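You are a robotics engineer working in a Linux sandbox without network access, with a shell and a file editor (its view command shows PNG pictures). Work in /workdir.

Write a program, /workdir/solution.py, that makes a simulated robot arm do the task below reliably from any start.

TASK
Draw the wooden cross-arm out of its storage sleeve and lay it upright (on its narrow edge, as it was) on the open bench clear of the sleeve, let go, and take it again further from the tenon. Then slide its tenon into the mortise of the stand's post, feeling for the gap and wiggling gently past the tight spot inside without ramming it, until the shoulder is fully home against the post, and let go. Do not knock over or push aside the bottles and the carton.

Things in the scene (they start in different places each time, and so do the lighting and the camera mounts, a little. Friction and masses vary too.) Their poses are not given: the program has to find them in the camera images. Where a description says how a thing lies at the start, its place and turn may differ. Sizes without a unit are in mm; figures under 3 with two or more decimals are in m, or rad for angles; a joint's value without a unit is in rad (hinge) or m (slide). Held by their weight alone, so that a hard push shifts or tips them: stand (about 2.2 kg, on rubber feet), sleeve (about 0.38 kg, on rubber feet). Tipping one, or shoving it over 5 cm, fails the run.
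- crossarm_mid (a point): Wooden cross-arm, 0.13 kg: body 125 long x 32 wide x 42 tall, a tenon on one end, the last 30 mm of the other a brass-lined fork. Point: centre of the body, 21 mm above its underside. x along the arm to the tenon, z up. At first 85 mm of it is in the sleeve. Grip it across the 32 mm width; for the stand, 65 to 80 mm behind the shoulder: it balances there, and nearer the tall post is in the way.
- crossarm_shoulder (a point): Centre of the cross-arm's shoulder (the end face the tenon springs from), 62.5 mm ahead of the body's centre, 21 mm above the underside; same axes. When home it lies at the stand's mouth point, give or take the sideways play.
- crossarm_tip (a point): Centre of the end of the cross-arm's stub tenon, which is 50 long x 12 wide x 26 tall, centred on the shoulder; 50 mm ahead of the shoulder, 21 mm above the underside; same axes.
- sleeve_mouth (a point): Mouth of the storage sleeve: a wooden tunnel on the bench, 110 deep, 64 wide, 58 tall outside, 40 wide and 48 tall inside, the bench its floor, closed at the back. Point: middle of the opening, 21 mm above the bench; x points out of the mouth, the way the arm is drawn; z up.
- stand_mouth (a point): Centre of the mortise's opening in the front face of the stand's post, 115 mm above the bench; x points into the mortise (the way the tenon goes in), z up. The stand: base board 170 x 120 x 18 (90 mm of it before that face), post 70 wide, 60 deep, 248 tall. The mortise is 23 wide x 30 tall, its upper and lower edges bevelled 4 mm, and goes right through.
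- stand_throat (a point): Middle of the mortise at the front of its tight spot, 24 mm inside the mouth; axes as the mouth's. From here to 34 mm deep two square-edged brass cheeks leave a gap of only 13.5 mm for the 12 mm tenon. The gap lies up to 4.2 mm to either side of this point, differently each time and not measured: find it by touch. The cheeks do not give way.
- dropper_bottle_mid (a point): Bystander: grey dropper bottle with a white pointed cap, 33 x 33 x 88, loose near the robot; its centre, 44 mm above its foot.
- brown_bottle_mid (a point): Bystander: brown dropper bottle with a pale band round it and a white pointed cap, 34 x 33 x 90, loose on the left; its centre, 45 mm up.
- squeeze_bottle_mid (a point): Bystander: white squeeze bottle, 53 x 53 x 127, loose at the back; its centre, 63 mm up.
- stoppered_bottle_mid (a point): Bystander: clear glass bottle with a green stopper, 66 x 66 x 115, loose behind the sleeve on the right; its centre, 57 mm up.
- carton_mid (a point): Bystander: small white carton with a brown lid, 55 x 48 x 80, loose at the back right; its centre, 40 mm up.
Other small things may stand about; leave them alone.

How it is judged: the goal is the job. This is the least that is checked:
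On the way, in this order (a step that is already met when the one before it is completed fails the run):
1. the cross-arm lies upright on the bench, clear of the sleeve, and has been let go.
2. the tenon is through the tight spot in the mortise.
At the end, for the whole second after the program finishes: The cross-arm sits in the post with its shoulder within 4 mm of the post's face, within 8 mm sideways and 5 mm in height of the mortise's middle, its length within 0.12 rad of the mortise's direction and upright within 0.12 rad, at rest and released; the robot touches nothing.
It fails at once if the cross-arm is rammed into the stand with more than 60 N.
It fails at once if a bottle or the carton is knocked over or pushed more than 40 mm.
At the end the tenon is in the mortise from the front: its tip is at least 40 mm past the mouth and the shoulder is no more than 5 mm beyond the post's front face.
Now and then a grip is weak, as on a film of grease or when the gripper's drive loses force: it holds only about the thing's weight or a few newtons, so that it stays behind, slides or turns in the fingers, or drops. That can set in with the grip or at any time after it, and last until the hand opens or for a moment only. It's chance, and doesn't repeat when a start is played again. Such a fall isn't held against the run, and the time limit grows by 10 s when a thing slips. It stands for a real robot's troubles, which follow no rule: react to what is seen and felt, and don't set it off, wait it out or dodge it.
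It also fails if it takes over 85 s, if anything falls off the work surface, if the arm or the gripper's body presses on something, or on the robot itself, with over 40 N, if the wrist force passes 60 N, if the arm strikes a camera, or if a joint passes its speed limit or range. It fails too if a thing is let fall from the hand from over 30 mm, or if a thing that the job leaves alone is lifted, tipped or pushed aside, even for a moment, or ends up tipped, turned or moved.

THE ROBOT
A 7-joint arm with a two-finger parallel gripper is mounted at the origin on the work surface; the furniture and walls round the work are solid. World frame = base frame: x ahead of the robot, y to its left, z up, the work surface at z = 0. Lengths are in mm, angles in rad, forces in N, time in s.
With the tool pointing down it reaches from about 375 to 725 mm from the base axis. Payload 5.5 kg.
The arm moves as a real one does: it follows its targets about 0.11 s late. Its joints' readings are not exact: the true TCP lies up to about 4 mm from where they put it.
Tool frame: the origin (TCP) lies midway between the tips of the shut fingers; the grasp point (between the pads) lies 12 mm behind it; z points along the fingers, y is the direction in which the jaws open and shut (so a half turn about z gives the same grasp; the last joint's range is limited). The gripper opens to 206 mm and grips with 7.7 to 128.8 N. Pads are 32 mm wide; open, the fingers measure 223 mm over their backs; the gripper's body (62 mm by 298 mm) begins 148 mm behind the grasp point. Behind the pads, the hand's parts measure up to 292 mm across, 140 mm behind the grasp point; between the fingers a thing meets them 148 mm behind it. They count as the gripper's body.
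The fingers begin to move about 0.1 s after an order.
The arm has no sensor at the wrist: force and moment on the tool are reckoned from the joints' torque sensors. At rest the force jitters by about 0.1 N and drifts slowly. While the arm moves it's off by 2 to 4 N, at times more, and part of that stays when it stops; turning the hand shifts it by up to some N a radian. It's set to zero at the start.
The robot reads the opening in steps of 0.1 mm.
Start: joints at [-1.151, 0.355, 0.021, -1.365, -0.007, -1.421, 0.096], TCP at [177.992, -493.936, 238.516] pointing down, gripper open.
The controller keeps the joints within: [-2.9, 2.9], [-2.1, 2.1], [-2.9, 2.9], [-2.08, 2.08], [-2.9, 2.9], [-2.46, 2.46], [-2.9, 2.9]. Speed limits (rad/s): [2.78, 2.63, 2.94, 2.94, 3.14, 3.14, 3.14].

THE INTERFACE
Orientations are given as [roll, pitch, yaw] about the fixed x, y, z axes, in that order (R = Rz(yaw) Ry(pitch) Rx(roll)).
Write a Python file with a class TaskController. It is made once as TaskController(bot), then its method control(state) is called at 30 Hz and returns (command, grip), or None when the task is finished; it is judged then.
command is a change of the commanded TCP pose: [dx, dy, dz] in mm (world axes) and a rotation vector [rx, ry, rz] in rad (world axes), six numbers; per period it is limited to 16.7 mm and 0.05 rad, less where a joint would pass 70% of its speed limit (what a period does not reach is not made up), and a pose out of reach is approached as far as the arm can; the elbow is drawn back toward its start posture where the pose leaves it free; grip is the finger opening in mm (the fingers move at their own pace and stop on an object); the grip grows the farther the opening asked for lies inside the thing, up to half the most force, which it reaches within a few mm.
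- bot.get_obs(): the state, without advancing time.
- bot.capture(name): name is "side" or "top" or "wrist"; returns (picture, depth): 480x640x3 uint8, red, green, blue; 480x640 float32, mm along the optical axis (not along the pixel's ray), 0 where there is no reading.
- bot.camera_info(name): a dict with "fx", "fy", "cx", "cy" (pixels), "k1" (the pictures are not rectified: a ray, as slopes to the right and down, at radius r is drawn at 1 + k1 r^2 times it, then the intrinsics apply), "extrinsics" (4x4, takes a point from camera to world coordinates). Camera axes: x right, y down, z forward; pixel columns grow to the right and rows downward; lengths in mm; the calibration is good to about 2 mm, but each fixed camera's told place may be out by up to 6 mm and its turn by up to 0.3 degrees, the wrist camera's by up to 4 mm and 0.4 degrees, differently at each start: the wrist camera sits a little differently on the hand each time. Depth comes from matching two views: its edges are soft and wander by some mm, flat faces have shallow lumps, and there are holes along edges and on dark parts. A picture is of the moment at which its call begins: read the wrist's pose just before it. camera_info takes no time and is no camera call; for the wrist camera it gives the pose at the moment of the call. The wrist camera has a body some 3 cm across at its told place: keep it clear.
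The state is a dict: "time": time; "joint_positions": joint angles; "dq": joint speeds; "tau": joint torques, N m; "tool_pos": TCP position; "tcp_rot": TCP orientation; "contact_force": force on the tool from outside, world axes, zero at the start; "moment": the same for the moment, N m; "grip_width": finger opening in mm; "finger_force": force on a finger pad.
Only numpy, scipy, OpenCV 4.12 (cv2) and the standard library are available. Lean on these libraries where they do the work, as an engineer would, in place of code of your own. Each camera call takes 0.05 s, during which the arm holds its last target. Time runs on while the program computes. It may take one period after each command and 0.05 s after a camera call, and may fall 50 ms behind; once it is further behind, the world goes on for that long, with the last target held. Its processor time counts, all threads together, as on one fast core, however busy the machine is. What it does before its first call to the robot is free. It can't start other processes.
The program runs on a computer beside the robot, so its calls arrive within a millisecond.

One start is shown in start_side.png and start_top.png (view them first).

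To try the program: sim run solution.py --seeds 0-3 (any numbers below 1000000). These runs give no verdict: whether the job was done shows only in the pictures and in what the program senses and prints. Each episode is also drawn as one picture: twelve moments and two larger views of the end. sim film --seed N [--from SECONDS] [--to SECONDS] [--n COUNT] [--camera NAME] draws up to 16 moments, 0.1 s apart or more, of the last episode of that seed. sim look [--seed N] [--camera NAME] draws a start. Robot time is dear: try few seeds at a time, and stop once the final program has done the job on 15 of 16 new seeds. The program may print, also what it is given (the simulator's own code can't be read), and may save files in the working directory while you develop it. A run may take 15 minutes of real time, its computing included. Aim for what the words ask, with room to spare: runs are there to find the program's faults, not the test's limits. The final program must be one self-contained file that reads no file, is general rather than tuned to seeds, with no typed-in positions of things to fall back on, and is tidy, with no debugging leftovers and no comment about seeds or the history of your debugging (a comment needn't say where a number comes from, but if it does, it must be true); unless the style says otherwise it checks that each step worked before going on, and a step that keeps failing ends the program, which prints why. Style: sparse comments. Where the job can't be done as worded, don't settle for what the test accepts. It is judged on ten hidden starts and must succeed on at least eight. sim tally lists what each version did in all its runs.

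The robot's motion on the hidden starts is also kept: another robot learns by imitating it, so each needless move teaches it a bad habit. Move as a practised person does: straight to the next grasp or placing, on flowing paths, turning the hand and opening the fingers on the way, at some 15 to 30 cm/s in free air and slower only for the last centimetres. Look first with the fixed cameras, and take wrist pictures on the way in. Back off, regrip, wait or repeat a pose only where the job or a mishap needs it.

View /workdir/start_side.png

View /workdir/start_top.png

```bash
cd /workdir; ls -la; sim --help; sim run --help; sim look --help; sim film --help; nproc; python3 -c "import matplotlib; print(matplotlib.__version__)"
```

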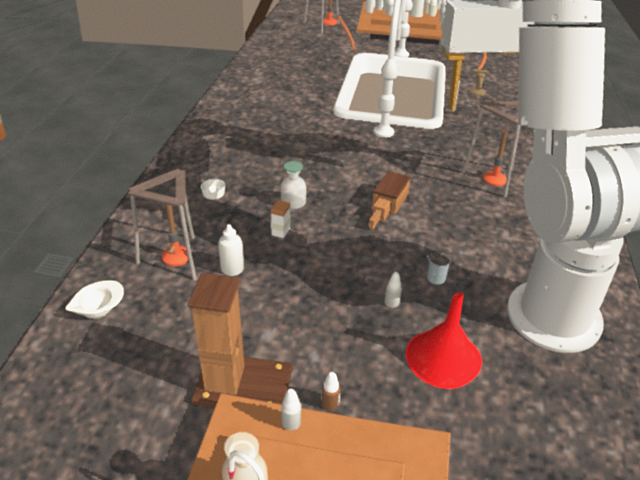

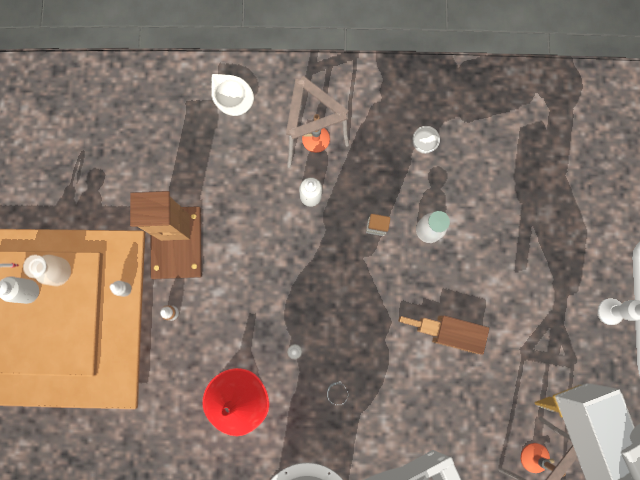

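```text
total 880
drwxr-xr-x  3 agent agent   4096 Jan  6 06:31 .
drwxr-xr-x 23 root  root    4096 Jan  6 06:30 ..
drwxr-xr-x  2 agent agent   4096 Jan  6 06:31 pics
-rw-r--r--  1 agent agent 485580 Jan  1  1970 start_side.png
-rw-r--r--  1 agent agent 399473 Jan  1  1970 start_top.png
usage: sim [-h] {run,look,film,tally} ...

positional arguments:
  {run,look,film,tally}

options:
  -h, --help            show this help message and exit
usage: sim run [-h] [--seeds SEEDS] [--film] program

positional arguments:
  program

options:
  -h, --help     show this help message and exit
  --seeds SEEDS
  --film
usage: sim look [-h] [--seed SEED] [--camera CAMERA]

options:
  -h, --help       show this help message and exit
  --seed SEED
  --camera CAMERA
usage: sim film [-h] [--seed SEED] [--from START] [--to STOP] [--n N]
                [--camera CAMERA]

options:
  -h, --help       show this help message and exit
  --seed SEED
  --from START
  --to STOP
  --n N
  --camera CAMERA
4
Traceback (most recent call last):
  File "<string>", line 1, in <module>
    import matplotlib; print(matplotlib.__version__)
    ^^^^^^^^^^^^^^^^^
ModuleNotFoundError: No module named 'matplotlib'
```

```bash
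cd /workdir; for s in 0 1 2 3 4 5; do sim look --seed $s --camera top; done; sim look --seed 0 --camera wrist; sim look --seed 0; ls pics; sim tally; python3 -c "import cv2, scipy, numpy, sys; print(cv2.__version__, scipy.__version__, numpy.__version__, sys.version)"
```

```text
picture: /workdir/pics/look_1.png
picture: /workdir/pics/look_2.png
picture: /workdir/pics/look_3.png
picture: /workdir/pics/look_4.png
picture: /workdir/pics/look_5.png
picture: /workdir/pics/look_6.png
picture: /workdir/pics/look_7.png
picture: /workdir/pics/look_8.png
look_1.png
look_2.png
look_3.png
look_4.png
look_5.png
look_6.png
look_7.png
look_8.png
no runs yet
4.12.0 1.16.1 2.3.5 3.13.15 (main, Aug  5 2026, 12:25:43) [GCC 15.3.0]
```

```bash
cd /workdir; python3 -c "
import cv2,numpy as np
I=[cv2.imread(f'pics/look_{i}.png') for i in range(1,9)]
print([i.shape for i in I])
cv2.imwrite('m.png',np.vstack([np.hstack(I[0:3]),np.hstack(I[3:6])]))
cv2.imwrite('m2.png',np.hstack(I[6:8]))
"
```

View /workdir/m.png

View /workdir/m2.png

```text
[(480, 640, 3), (480, 640, 3), (480, 640, 3), (480, 640, 3), (480, 640, 3), (480, 640, 3), (480, 640, 3), (480, 640, 3)]
```

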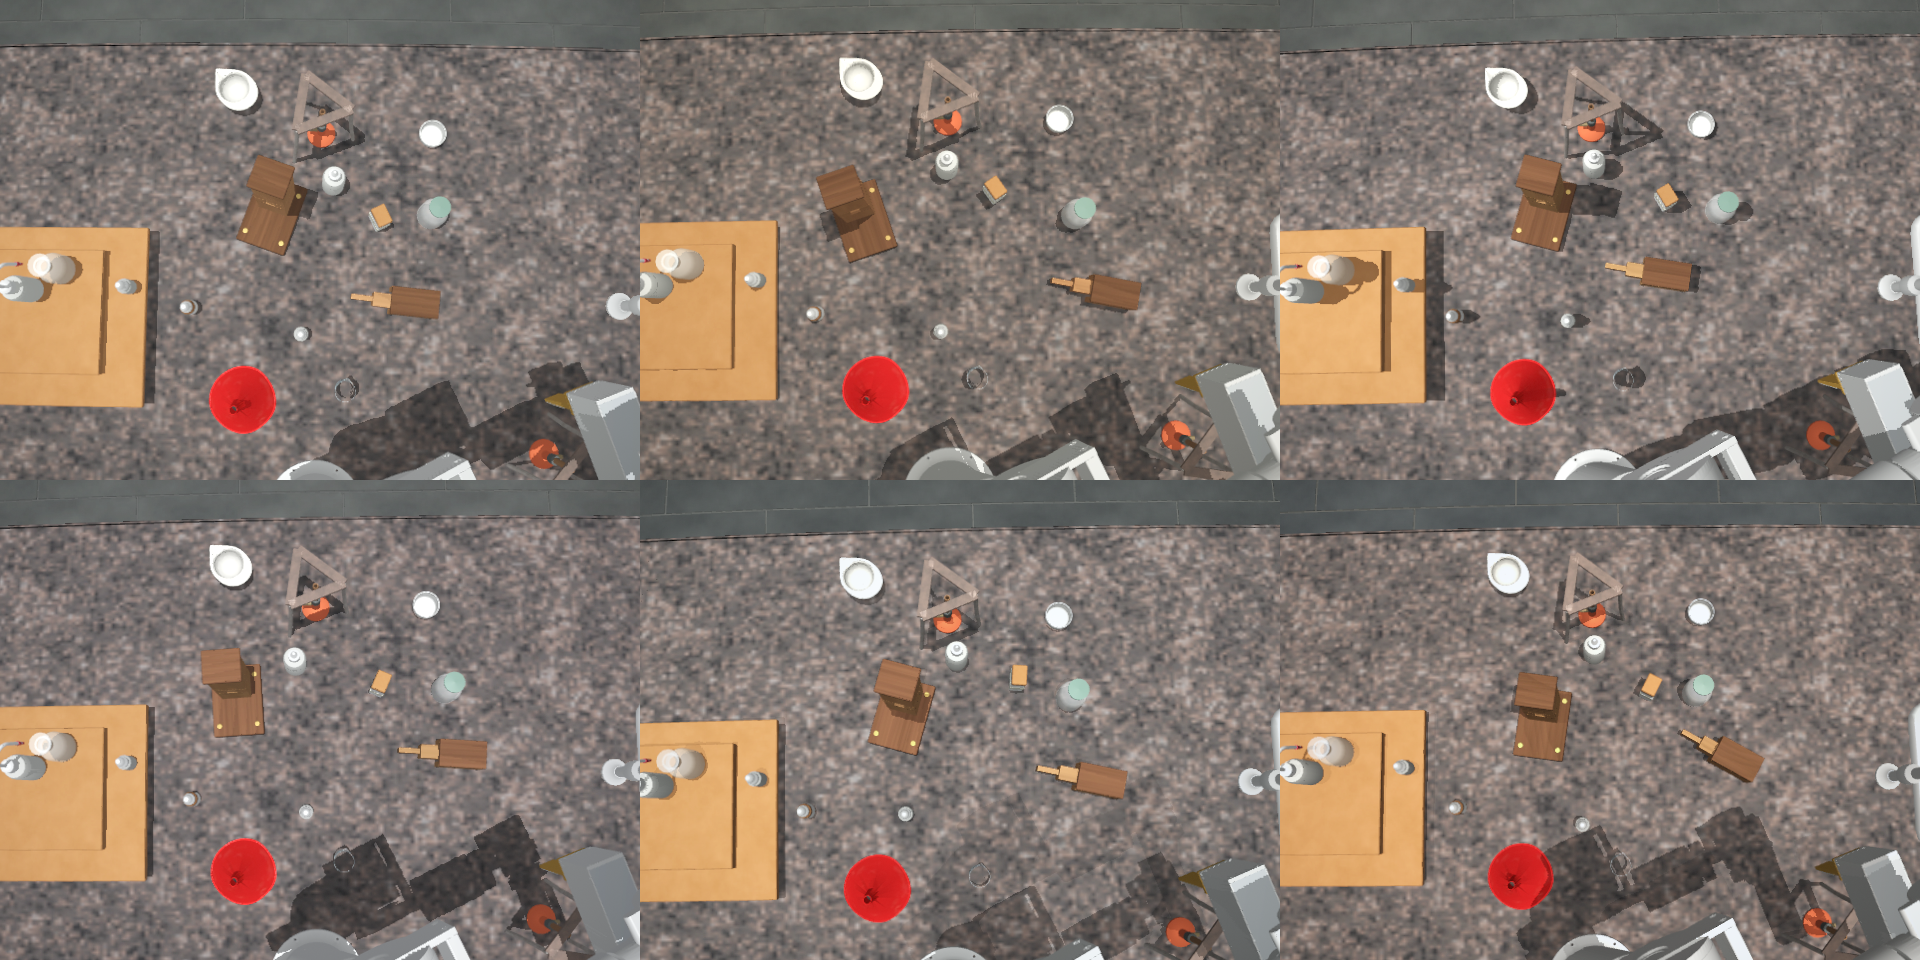

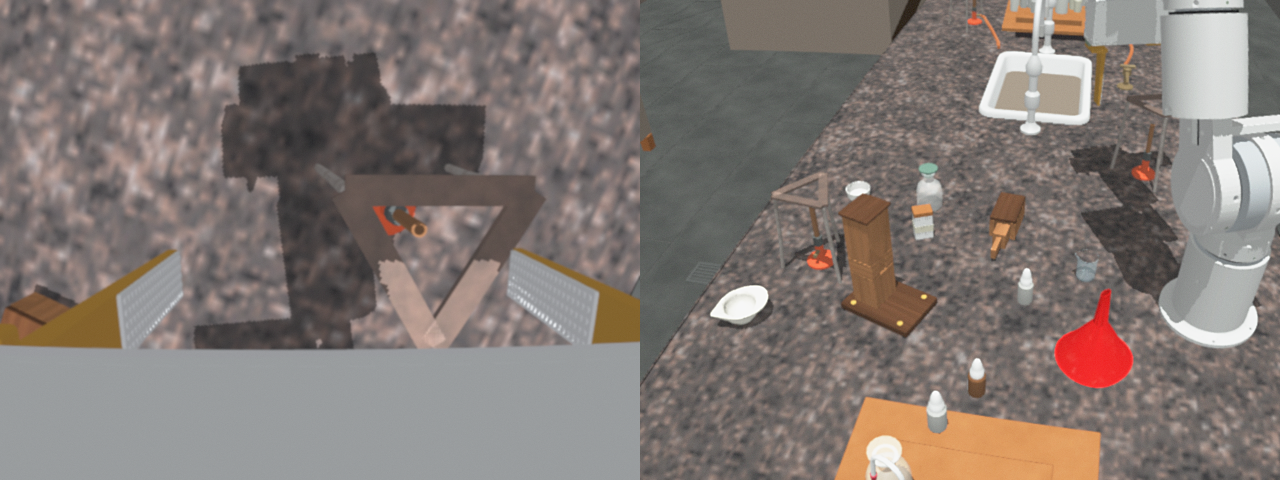

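```bash
cd /workdir; mkdir -p data; cat > rec.py <<'E'
import numpy as np, pickle, time, os
class TaskController:
    def __init__(s,bot):
        s.bot=bot
    def control(s,st):
        d={'st':st}
        for n in ['top','side','wrist']:
            i=s.bot.camera_info(n); p,z=s.bot.capture(n); d[n]=(p,z,i)
        k=len([f for f in os.listdir('/workdir/data') if f.startswith('start')])
        fn='/workdir/data/start_%d.pkl'%int(time.time()*1000)
        pickle.dump(d,open(fn,'wb'))
        print(fn); print(st)
        for n in ['top','side','wrist']: print(n,d[n][2])
        return None
E
time sim run rec.py --seeds 0-7 | cut -c1-1200 | head -80; ls data
```

```text
seed 0: ran (1.45 s)
  peaks (forces smoothed over 0.04 s; joint_speed as a share of its limit): {'wrist_N': 0.04, 'joint_speed': 0.0}
  printed:
    /workdir/data/start_1799217176091.pkl
    {'time': 0.0, 'joint_positions': array([-1.15050566,  0.35517225,  0.02126918, -1.36593054, -0.00733172,
           -1.4215161 ,  0.09551084]), 'dq': array([-7.64335204e-04, -2.95520817e-04, -7.69286807e-04, -4.80231733e-04,
            4.88221029e-04,  2.03855216e-03,  2.01166300e-05]), 'tau': array([-2.12922359e-02, -7.35323093e+01, -3.62066175e+00,  2.88822662e+01,
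           -2.17305972e+00,  3.65957164e-02,  2.11109674e-02]), 'tool_pos': array([ 177.87950882, -493.53908253,  238.10179042]), 'tcp_rot': array([-3.14153699e+00,  9.58029237e-04, -1.22497702e+00]), 'contact_force': array([0., 0., 0.]), 'moment': array([-0.0016267 , -0.00105221, -0.00244682]), 'finger_force': 0.0, 'grip_width': 205.547}
    top {'fx': 597.1132495536121, 'fy': 597.1132495536121, 'cx': 311.6793470711219, 'cy': 253.3265667464641, 'k1': -0.06256682655212142, 'extrinsics': array([[ 2.65923241e-03, -9.93894223e-01,  1.10305041e-01,
             4.32737324e+02],
           [-9.99994771e-01, -2.84599851e-03, -1.53576812e-03,
             1.28641981e+01],
           [ 1.84031904e-03, -1.10300380e-01, -9.93896594e-01,
             1.41173378e+03],
           [ 0.00000000e+00,  0.00000000e+00,  0.00000000e+00,
             1.00000000e+00]])}
    side {'fx': 619.4897931208521, 'fy': 619.4897931208521, 'cx': 314.61170744475737, 'cy': 234.66624163913056, 'k1': -0.18938102108078889, 'extrinsics': array([[-9.79863708e-01, -1.15499980e-01,  1.62870712e-01,
             3.41327195e+02],
           [-1.99383425e-01,  6.09504738e-01, -7.67300609e-01,
             1.00205770e+03],
           [-1.06472652e-02, -7.84323740e-01, -6.20260354e-01,
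             9.28871374e+02],
           [ 0.00000000e+00,  0.00000000e+00,  0.00000000e+00,
             1.00000000e+00]])}
    wrist {'fx': 424.55374521089396, 'fy': 424.55374521089396, 'cx': 314.61619382342946, 'cy': 235.43810855955738, 'k1': -0.08203220828662118, 'extrinsics': array([[-9.41161040e-01, -3.31404162e-01, -6.62357810e-02,
             2.20482427e+02],
           [-3.37958054e-01,  9.23197903e-01,  1.83002691e-01,
            -5.54882378e+02],
           [ 5.00880523e-04,  1.94619919e-01, -9.80878604e-01,
             4.97127682e+02],
           [ 0.00000000e+00,  0.00000000e+00,  0.00000000e+00,
             1.00000000e+00]])}
seed 1: ran (1.45 s)
  peaks (forces smoothed over 0.04 s; joint_speed as a share of its limit): {'wrist_N': 0.04, 'joint_speed': 0.0}
  printed:
    /workdir/data/start_1799217177383.pkl
    {'time': 0.0, 'joint_positions': array([-1.1504988 ,  0.35517854,  0.02125962, -1.36593737, -0.00732978,
           -1.42149796,  0.09549729]), 'dq': array([-6.53127870e-04, -1.30940056e-05,  6.81628856e-04,  1.77665403e-04,
            5.83682154e-04,  1.46129927e-03,  2.37992068e-04]), 'tau': array([-1.82098088e-02, -7.35093731e+01, -3.60963549e+00,  2.89095691e+01,
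           -2.15262846e+00,  4.54048181e-02,  2.07518484e-02]), 'tool_pos': array([ 177.88050541, -493.54227925,  238.09637138]), 'tcp_rot': array([-3.14153777e+00,  9.52971542e-04, -1.22496582e+00]), 'contact_force': array([0., 0., 0.]), 'moment': array([ 0.00241454, -0.00552436,  0.00163444]), 'finger_force': 0.0, 'grip_width': 205.547}
    top {'fx': 597.1132495536121, 'fy': 597.1132495536121, 'cx': 311.6793470711219, 'cy': 253.3265667464641, 'k1': -0.06256682655212142, 'extrinsics': array([[-1.92514879e-02, -9.96126194e-01,  8.58020173e-02,
             4.32513554e+02],
           [-9.99802508e-01,  1.87569021e-02, -6.56679659e-03,
             2.17360354e+00],
           [ 4.93197806e-03, -8.59114927e-02, -9.96290566e-01,
             1.40725003e+03],
           [ 0.00000000e+00,  0.00000000e+00,  0.00000000e+00,
             1.00000000e+00]])}
    side {'fx': 619.4897931208521, 'fy': 619.4897931208521, 'cx': 314.61170744475737, 'cy': 234.66624163913056, 'k1': -0.18938102108078889, 'extrinsics': array([[-9.83308276e-01, -1.10341577e-01,  1.44670561e-01,
             3.58909499e+02],
           [-1.81847637e-01,  6.22317670e-01, -7.61348905e-01,
             1.00704930e+03],
           [-6.02260760e-03, -7.74948678e-01, -6.31995470e-01,
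             9.52073938e+02],
           [ 0.00000000e+00,  0.00000000e+00,  0.00000000e+00,
             1.00000000e+00]])}
    wrist {'fx': 424.55374521089396, 'fy': 424.55374521089396, 'cx': 314.61619382342946, 'cy': 235.43810855955738, 'k1': -0.08203220828662118, 'extrinsics': array([[-9.41161040e-01, -3.31404162e-01, -6.62357810e-02,
             2.20473758e+02],
           [-3.37958054e-01,  9.23197903e-01,  1.83002691e-01,
            -5.54884431e+02],
           [ 5.00880523e-04,  1.94619919e-01, -9.80878604e-01,
             4.97129462e+02],
           [ 0.00000000e+00,  0.00000000e+00,  0.00000000e+00,
             1.00000000e+00]])}
seed 2: ran (1.45 s)
  peaks (forces smoothed over 0.04 s; joint_speed as a share of its limit): {'wrist_N': 0.04, 'joint_speed': 0.0}
  printed:
    /workdir/data/start_1799217177321.pkl
    {'time': 0.0, 'joint_positions': array([-1.15048957,  0.35517877,  0.02126403, -1.36593118, -0.00733724,
           -1.42149246,  0.09550186]), 'dq': array([ 4.70218344e-04,  2.90331253e-04,  3.16281787e-04, -1.03465091e-03,
            4.89802442e-04,  1.07326350e-03,  2.91342216e-06]), 'tau': array([-2.17060134e-02, -7.35304259e+01, -3.64391543e+00,  2.88820160e+01,
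           -2.16677611e+00,  3.81523626e-02, -3.69814255e-03]), 'tool_pos': array([ 177.88676051, -493.54701179,  238.09873592]), 'tcp_rot': array([-3.14154250e+00,  9.40983921e-04, -1.22495596e+00]), 'contact_force': array([0., 0., 0.]), 'moment': array([ 0.00060809,  0.00317247, -0.00172784]), 'finger_force': 0.0, 'grip_width': 205.547}
    top {'fx': 597.1132495536121, 'fy': 597.1132495536121, 'cx': 311.6793470711219, 'cy': 253.3265667464641, 'k1': -0.06256682655212142, 'extrinsics': array([[-2.93067882e-02, -9.93829011e-01,  1.06981350e-01,
             4.18785477e+02],
           [-9.99552449e-01,  2.97804967e-02,  2.83273323e-03,
            -5.35096205e+00],
           [-6.00121019e-03, -1.06850452e-01, -9.94256992e-01,
             1.43611900e+03],
           [ 0.00000000e+00,  0.00000000e+00,  0.00000000e+00,
             1.00000000e+00]])}
start_1799217176091.pkl
start_1799217177321.pkl
start_1799217177383.pkl
start_1799217178542.pkl
start_1799217186437.pkl
start_1799217186663.pkl

real	0m24.421s
user	0m0.086s
sys	0m0.024s
```

```bash
cd /workdir; sleep 10; ls data; sim tally; cat > tools.py <<'E'
import numpy as np, cv2, pickle, glob
from scipy.spatial.transform import Rotation as Rot
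def cloud(z,i):
    v,u=np.mgrid[0:480,0:640]
    xd=(u-i['cx'])/i['fx']; yd=(v-i['cy'])/i['fy']
    x,y=xd.copy(),yd.copy()
    for _ in range(12):
        f=1+i['k1']*(x*x+y*y); x=xd/f; y=yd/f
    P=np.stack([x*z,y*z,z],-1); E=np.array(i['extrinsics'])
    return P@E[:3,:3].T+E[:3,3]
def hcol(h,lo,hi,valid):
    c=cv2.applyColorMap(np.clip((h-lo)/(hi-lo)*255,0,255).astype(np.uint8),cv2.COLORMAP_TURBO); c[~valid]=0; return c
E
python3 -c "
from tools import *
f=sorted(glob.glob('data/start*'))
d=pickle.load(open(f[0],'rb'))
o=[];o2=[]
for n in ['top','side','wrist']:
    p,z,i=d[n]; P=cloud(z,i); o.append(hcol(P[...,2],-20,260,z>0)); o2.append(hcol(P[...,2],-15,15,z>0))
cv2.imwrite('m.png',np.vstack([np.hstack(o),np.hstack(o2)]))
st=d['st'];R=Rot.from_euler('xyz',st['tcp_rot']).as_matrix();E=d['wrist'][2]['extrinsics']
print(R.T@E[:3,:3],R.T@(E[:3,3]-st['tool_pos']));print(R)
"
```

View /workdir/m.png

```text
start_1799217176091.pkl
start_1799217177321.pkl
start_1799217177383.pkl
start_1799217178542.pkl
start_1799217186437.pkl
start_1799217186663.pkl
start_1799217191085.pkl
start_1799217191336.pkl
version 1, rec.py: 8 runs, on seeds 0-7; peak wrist force 0 N, highest fall 0 mm, largest shift of a thing to be left alone 0 mm
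The program as it stands hasn't run.
[[-1.07329632e-03 -9.81064060e-01 -1.93680559e-01]
 [ 9.99999270e-01 -1.16056541e-03  3.37119393e-04]
 [-5.55514677e-04 -1.93680056e-01  9.81064589e-01]] [  71.90447348  -19.3017745  -259.09382271]
[[ 3.38967440e-01 -9.40798066e-01 -2.72373915e-04]
 [-9.40797617e-01 -3.38967545e-01  9.20179584e-04]
 [-9.58029090e-04 -5.56621883e-05 -9.99999540e-01]]
```

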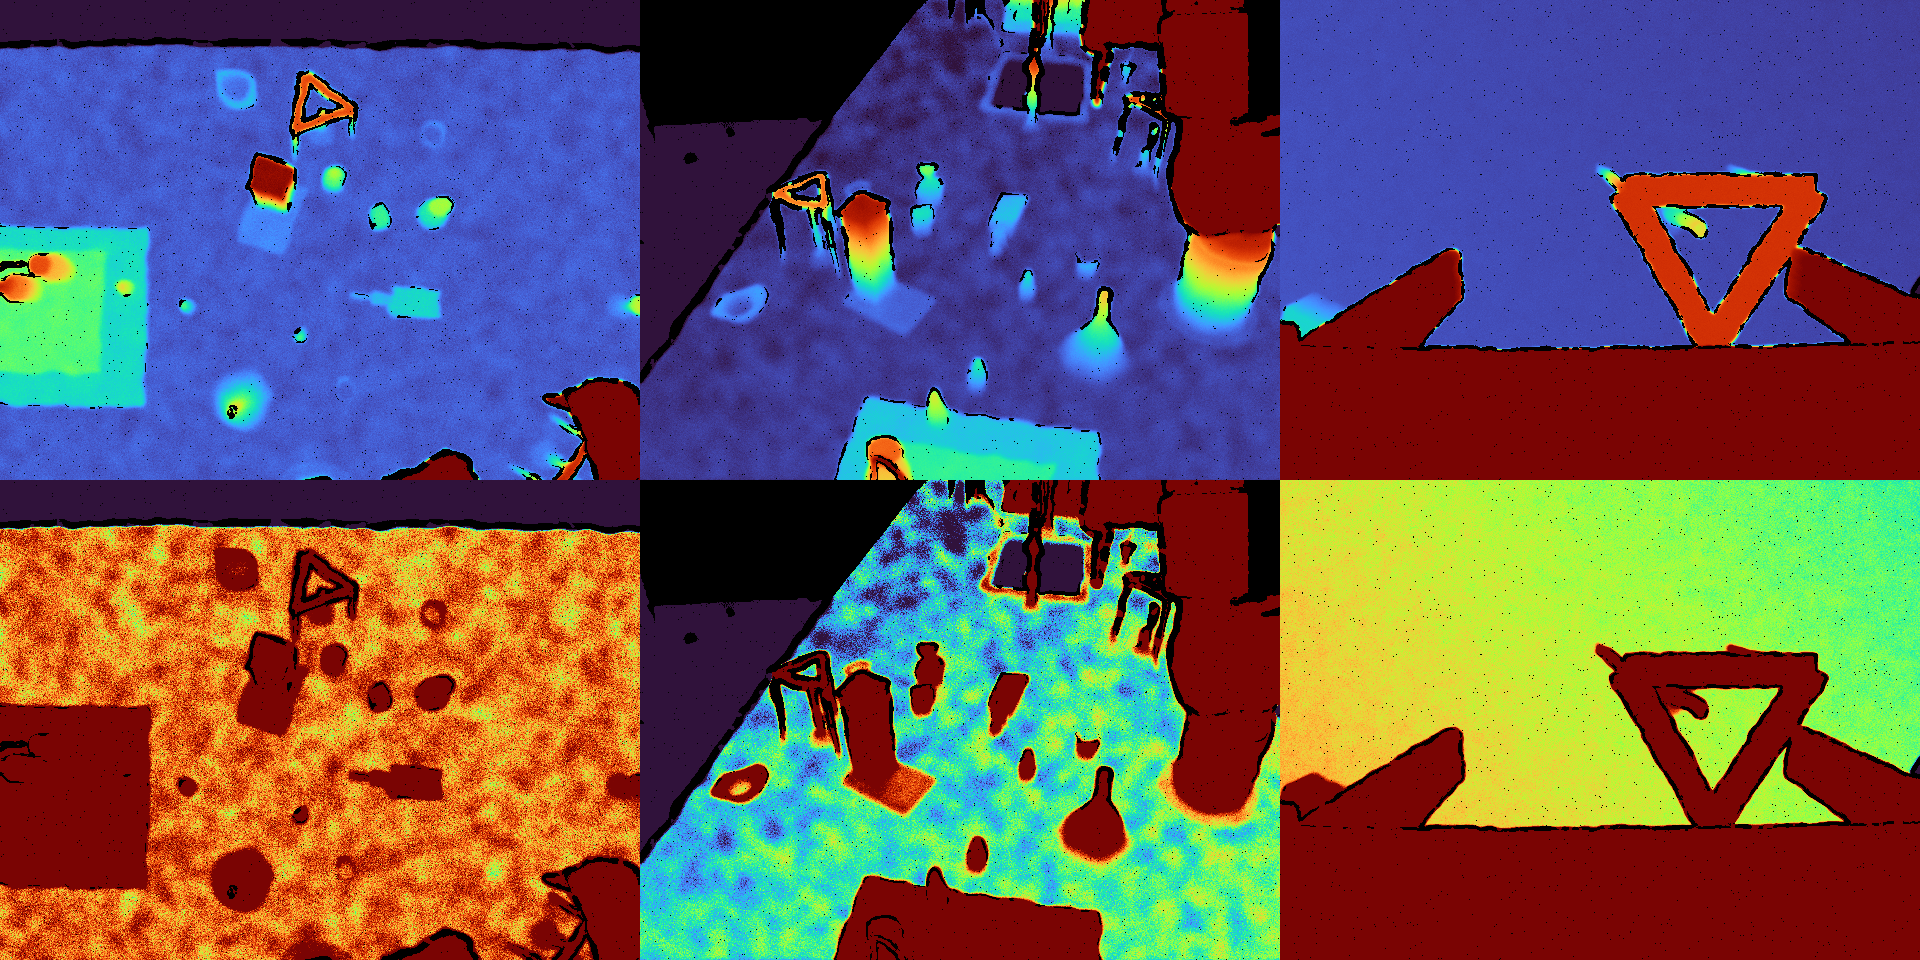

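```bash
cd /workdir; python3 -c "
from tools import *
f=sorted(glob.glob('data/start*'))
ims=[]
for fn in f:
    d=pickle.load(open(fn,'rb'))
    H=np.zeros((450,650),np.float32)-50
    for n in ['top','wrist']:
        p,z,i=d[n]; P=cloud(z,i)[z>0]
        if n=='top':
            m=(abs(P[:,2])<25)&(P[:,0]>200)&(P[:,0]<850)&(abs(P[:,1])<450); Q=P[m]
            A=np.c_[Q[:,0]-500,Q[:,1],np.ones(len(Q))]; c=np.linalg.lstsq(A,Q[:,2],rcond=None)[0]; print(fn,c, np.std(A@c-Q[:,2]))
        else:
            m=(P[:,2]>200)&(P[:,2]<237); print(' tripod',np.percentile(P[m][:,2],[5,50,95]),P[m].min(0),P[m].max(0))
            P=P[P[:,2]<240]
        r=((900-P[:,0])/2).astype(int); c=((600-P[:,1])/2).astype(int); m=(r>=0)&(r<450)&(c>=0)&(c<650)
        np.maximum.at(H,(r[m],c[m]),P[m,2])
    H=cv2.dilate(H,np.ones((2,2)))
    im=hcol(H,-20,280,H>-50)
    for R in (375,725): cv2.circle(im,(300,450),R//2,(255,255,255),1)
    for x in range(0,900,100): cv2.putText(im,str(x),(0,(900-x)//2),0,.4,(255,255,255))
    for y in range(-600,600,100): cv2.putText(im,'|'+str(y),((600-y)//2,10),0,.4,(255,255,255))
    ims.append(im)
cv2.imwrite('m.png',np.vstack([np.hstack(ims[0:3]),np.hstack(ims[3:6]),np.hstack(ims[6:8]+[ims[0]*0])]))
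"
```

View /workdir/m.png

```text
data/start_1799217176091.pkl [-1.14459152e-03  1.09471878e-03  8.94410966e+00] 4.125093536830991
 tripod [216.9873592  225.41775535 226.86920227] [ -27.98557997 -590.93794686  200.08637407] [ 374.2123802  -363.49679881  236.9313594 ]
data/start_1799217177321.pkl [ 0.00215344  0.00312072 -1.84358306] 5.625420718205446
 tripod [215.51230551 223.77447287 225.10486247] [ -55.25003151 -589.89225554  200.00913688] [ 370.70611285 -368.5733964   236.98189614]
data/start_1799217177383.pkl [-2.06910150e-03  5.84547752e-03 -8.63643177e+00] 5.985456373943706
 tripod [216.4246344  224.1062028  225.48477325] [  47.69396725 -591.19106012  200.0428959 ] [ 388.59907124 -361.03864581  236.9998076 ]
data/start_1799217178542.pkl [-1.88019026e-03 -2.25324980e-03  2.07898792e+00] 5.230228044148515
 tripod [217.33508502 226.05855624 227.45510895] [ -16.24981601 -593.5094535   200.03229268] [ 369.85556074 -377.86068817  236.90580563]
data/start_1799217186437.pkl [-0.00153836  0.0016993  -1.26957452] 5.332121193801883
 tripod [214.74331981 223.14971751 224.51908187] [ -11.59145913 -596.65575533  200.01102366] [ 360.61501411 -394.9193023   236.99043762]
data/start_1799217186663.pkl [-1.79817525e-03  1.09953672e-03 -4.14062712e+00] 5.544473663834636
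 tripod [213.47959016 221.18471828 222.61547986] [ -35.36260026 -594.3934692   200.00002783] [ 374.21530798 -373.9345759   236.98665082]
data/start_1799217191085.pkl [0.00546165 0.00250984 1.22795972] 4.945096695058258
 tripod [216.39892066 224.24267543 225.66658483] [  -7.89109194 -592.87125504  200.02591873] [ 393.79575688 -351.40059965  236.89675932]
data/start_1799217191336.pkl [ 1.25258206e-03 -1.05307944e-03  5.71626048e+00] 4.683519561056057
 tripod [218.64410632 229.31204656 230.75542193] [   4.81442134 -592.78760725  200.07331414] [ 403.0737339  -352.59424719  236.91022596]
```

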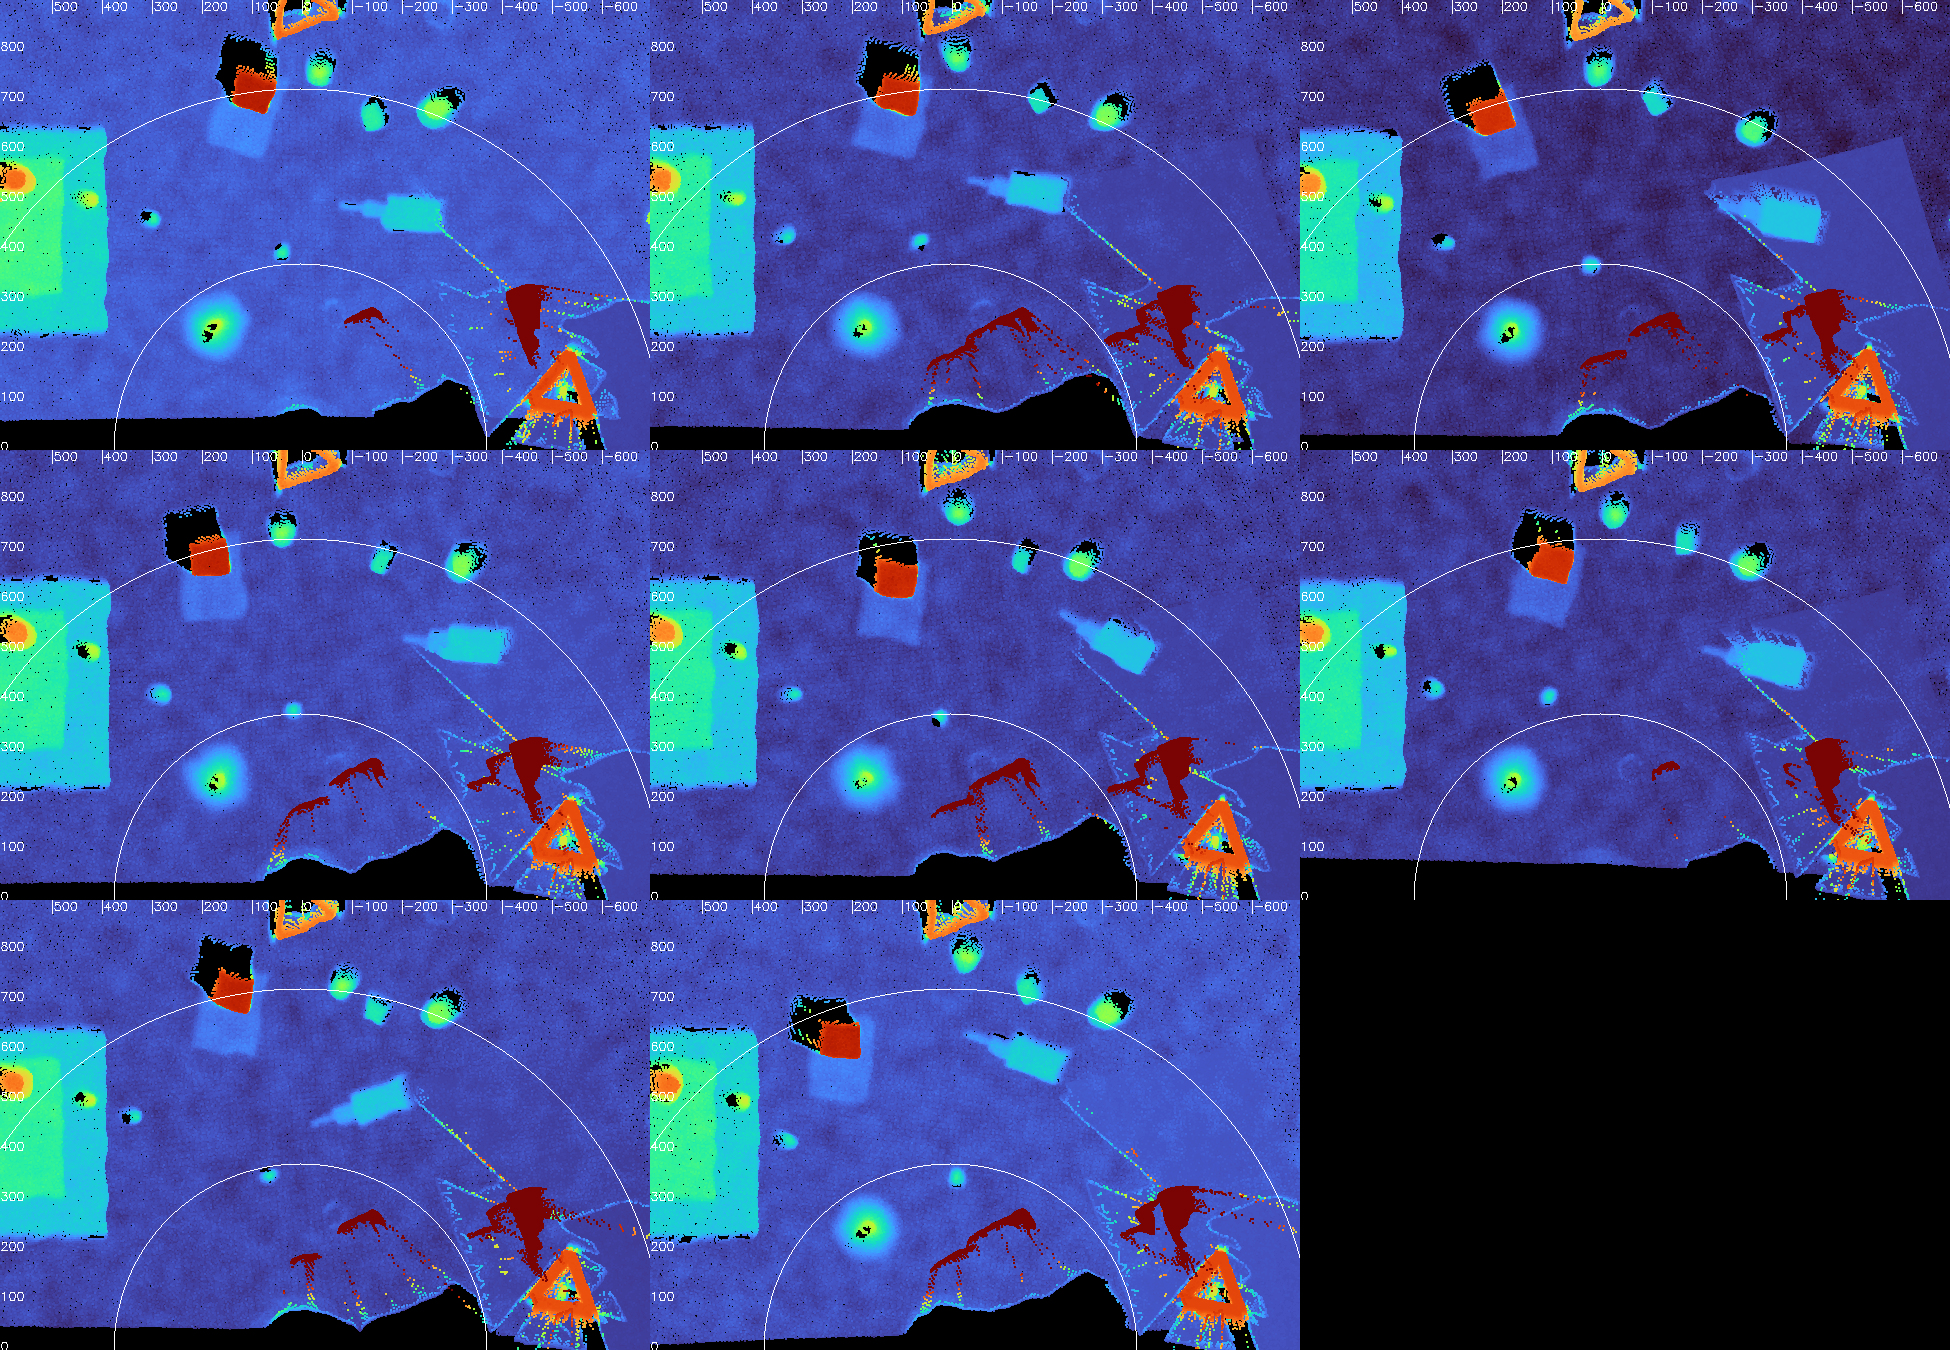

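```bash
cd /workdir; cat > base.py <<'E'
import numpy as np, cv2
from scipy.spatial.transform import Rotation as Rot
from scipy.interpolate import BSpline
cv2.setNumThreads(1)
DT=1/30
def wrap(a): return (a+np.pi)%(2*np.pi)-np.pi
def unit(a): return np.array([np.cos(a),np.sin(a),0.])
def down(yaw): return Rot.from_euler('xyz',[np.pi,0,yaw]).as_matrix()
class View:
    rays={}
    def __init__(s,name,info,rgb,depth):
        s.info=info; s.rgb=rgb; s.depth=depth
        s.E=np.array(info['extrinsics'],float)
        if name not in View.rays:
            v,u=np.mgrid[0:480,0:640].astype(np.float32)
            xd=(u-info['cx'])/info['fx']; yd=(v-info['cy'])/info['fy']
            rd=np.hypot(xd,yd); r=np.linspace(1e-6,1.2,600)
            k=np.interp(rd,r*(1+info['k1']*r*r),1/(1+info['k1']*r*r))
            View.rays[name]=np.dstack([xd*k,yd*k,np.ones_like(k)]).astype(np.float32)
        s.ray=View.rays[name]
    def cloud(s,step=1):
        z=s.depth[::step,::step]
        P=(s.ray[::step,::step]*z[...,None])@s.E[:3,:3].T.astype(np.float32)+s.E[:3,3].astype(np.float32)
        return P,z>0
CELL=2.5; X0,Y0=200.,-600.; NX,NY=280,460
def heightmap(view):
    P,ok=view.cloud()
    ok&=(P[...,0]>X0)&(P[...,0]<X0+(NX-1)*CELL)&(P[...,1]>Y0)&(P[...,1]<Y0+(NY-1)*CELL)
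    P=P[ok]; Q=P[::7]; A=np.c_[Q[:,:2],np.ones(len(Q))]; c=np.array([0,0,np.median(Q[:,2])])
    for tol in (12,7):
        m=abs(A@c-Q[:,2])<tol; c=np.linalg.lstsq(A[m],Q[m,2],rcond=None)[0]
    h=P[:,2]-P[:,:2]@c[:2]-c[2]
    H=np.full((NX,NY),-99,np.float32)
    np.maximum.at(H,(np.rint((P[:,0]-X0)/CELL).astype(int),np.rint((P[:,1]-Y0)/CELL).astype(int)),h.astype(np.float32))
    H=np.where(H<-90,cv2.dilate(H,np.ones((3,3),np.uint8)),H)
    return H
def patch(H,p,yaw,xs,ys):
    x,y=np.meshgrid(np.arange(*xs,2.5),np.arange(*ys,2.5)); c,s=np.cos(yaw),np.sin(yaw)
    i=np.clip(np.rint((p[0]+c*x-s*y-X0)/CELL).astype(int),0,NX-1); j=np.clip(np.rint((p[1]+s*x+c*y-Y0)/CELL).astype(int),0,NY-1)
    return np.median(H[i,j])
def slabs(H,z,tol):
    m=cv2.morphologyEx((abs(H-z)<tol).astype(np.uint8),cv2.MORPH_CLOSE,np.ones((2,2),np.uint8),anchor=(0,0))
    m=(abs(cv2.medianBlur(H,3)-z)<tol).astype(np.uint8)
    m=cv2.morphologyEx(m,cv2.MORPH_OPEN,cv2.getStructuringElement(cv2.MORPH_ELLIPSE,(7,7)))
    for c in cv2.findContours(m,cv2.RETR_EXTERNAL,cv2.CHAIN_APPROX_NONE)[0]:
        (x,y),(a,b),ang=cv2.minAreaRect((c[:,0,::-1]*CELL+[X0,Y0]).astype(np.float32))
        for k in range(4):
            yield np.array([x,y,0.]),np.radians(ang)+k*np.pi/2,((a,b) if k%2==0 else (b,a))
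def find_sleeve(H):
    best=[]
    for p,yaw,(a,b) in slabs(H,58,9):
        cost=abs(a-110)+abs(b-64)+abs(patch(H,p,yaw,(62,88),(-9,10))-42)+abs(patch(H,p,yaw,(-90,-68),(-9,10)))*.3
        best.append((cost,p+55*unit(yaw),wrap(yaw),a,b))
    return min(best,key=lambda t:t[0])
def find_stand(H):
    best=[]
    for p,yaw,(a,b) in slabs(H,248,12):
        cost=abs(a-60)+abs(b-70)+3*abs(patch(H,p,yaw,(-110,-70),(-45,46))-18)
        best.append((cost,p-30*unit(yaw),wrap(yaw),a,b))
    return min(best,key=lambda t:t[0])
E
python3 -c "
from base import *
import glob,pickle,time
for fn in sorted(glob.glob('data/start*')):
    d=pickle.load(open(fn,'rb'));p,z,i=d['top'];t=time.time()
    v=View('top',i,p,z);H=heightmap(v);a=find_sleeve(H);b=find_stand(H);print(time.time()-t)
    np.set_printoptions(precision=1,suppress=True)
    for r in (a,b): print('  ',round(r[0],1),r[1],round(np.degrees(r[2]),1),round(r[3]),round(r[4]))
"
cat > ex1_tail.py <<'E'
import pickle,time
class TaskController:
    def __init__(s,bot):
        s.bot=bot; s.gen=s.run(); s.log=[]; s.pics=[]; s.grip=206
    def control(s,st):
        s.st=st
        r=next(s.gen,None)
        s.log.append((dict(st),s.p.copy(),s.yaw))
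        if r is None:
            fn='/workdir/data/ex_%d.pkl'%int(time.time()*1000); pickle.dump((s.log,s.pics),open(fn,'wb')); print(fn)
        return r
    def look(s,n,tag):
        st=s.bot.get_obs(); i=s.bot.camera_info(n); p,z=s.bot.capture(n); s.pics.append((tag,n,i,p,z,st)); return View(n,i,p,z)
    def go(s,pts,yaw,T,looks=()):
        pts=np.array([s.p]+list(pts),float); k=min(3,len(pts)-1)
        sp=BSpline(np.r_[[0]*k,np.linspace(0,1,len(pts)-k+1),[1]*k],pts,k)
        n=int(T*30); y0=s.yaw
        for j in range(1,n+1):
            t=j/n; u=t*t*(3-2*t); p=sp(u); y=y0+(yaw-y0)*u
            c=np.r_[p-s.p,0,0,y-s.yaw]; s.p=p; s.yaw=y
            if j in [int(l*n) for l in looks]: s.look('wrist','move')
            yield c,s.grip
    def wait(s,T):
        for _ in range(int(T*30)): yield np.zeros(6),s.grip
    def run(s):
        s.p=np.array(s.st['tool_pos']); s.yaw=s.st['tcp_rot'][2]
        H=heightmap(s.look('top','start')); a=find_sleeve(H); b=find_stand(H); print(a,b)
        g=a[1]+22*unit(a[2]); s.grip=60
        yield from s.go([s.p+[20,20,60],g+[0,0,290],g+[0,0,150]],a[2],3.2,(.7,.85))
        yield from s.wait(.4); s.look('wrist','h150')
        yield from s.go([g+[0,0,75]],a[2],.7,(.5,))
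        yield from s.wait(.4); s.look('wrist','h75')
        m=b[1]; e=unit(b[2])
        yield from s.go([g+[0,0,190],m-200*e+[0,0,190],m-160*e+[0,0,106]],b[2],2.5,(.5,.7,.85))
        yield from s.wait(.4); s.look('wrist','s160')
        yield from s.go([m-125*e+[0,0,106]],b[2],1)
        yield from s.wait(.4); s.look('wrist','s125')
        yield from s.go([m-100*e+[0,0,106]],b[2],2)
        yield from s.wait(.4); s.look('wrist','s100')
        l=unit(b[2]+np.pi/2)
        yield from s.go([s.p+4*l],b[2],1)
        yield from s.go([s.p-8*l],b[2],1.5)
        yield from s.wait(.4); s.look('side','end'); s.look('top','end')
E
cat base.py ex1_tail.py > ex1.py; sim run ex1.py --seeds 0
```

```text
0.04257035255432129
   8.7 [ 479.2 -165.8    0. ] 85.8 105 65
   16.7 [685.7 106.2   0. ] -21.8 66 76
0.02455615997314453
   5.8 [ 531.1 -117.7    0. ] 76.8 110 64
   21.8 [681.8 110.4   0. ] -14.9 64 80
0.028003931045532227
   12.5 [ 463.9 -328.7    0. ] 79.7 113 58
   19.8 [640.6 206.5   0. ] 20.0 69 78
0.025881290435791016
   10.6 [ 512.7 -294.9    0. ] 87.5 116 66
   14.8 [653.5 179.5   0. ] 4.4 70 75
0.02263021469116211
   12.2 [ 539.5 -295.2    0. ] 55.8 115 62
   15.2 [611.2 108.4   0. ] -4.8 67 77
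0.024086952209472656
   8.9 [ 481.1 -293.     0. ] 76.0 115 64
   15.4 [645.8 103.7   0. ] -15.9 66 75
0.022764921188354492
   13.4 [ 478.1 -102.5    0. ] 110.1 112 56
   14.7 [684.9 141.3   0. ] -15.5 66 72
0.022567272186279297
   7.3 [ 603.1 -115.4    0. ] 69.0 111 60
   13.5 [588.7 221.2   0. ] -3.8 65 77
seed 0: ran (16.3 s)
  peaks (forces smoothed over 0.04 s; joint_speed as a share of its limit): {'wrist_N': 2.7, 'joint_speed': 0.52}
  printed:
    (np.float32(8.686753), array([ 479.24546294, -165.81197049,    0.        ]), np.float64(1.496857387554373), 105.26715850830078, 65.09942626953125) (np.float32(16.719048), array([685.68018363, 106.22794643,   0.        ]), np.float64(-0.38050633128001365), 65.9218521118164, 76.13510131835938)
    /workdir/data/ex_1799217405551.pkl
seed 0 drawn, picture: /workdir/pics/film_9_0.png
1 run
```

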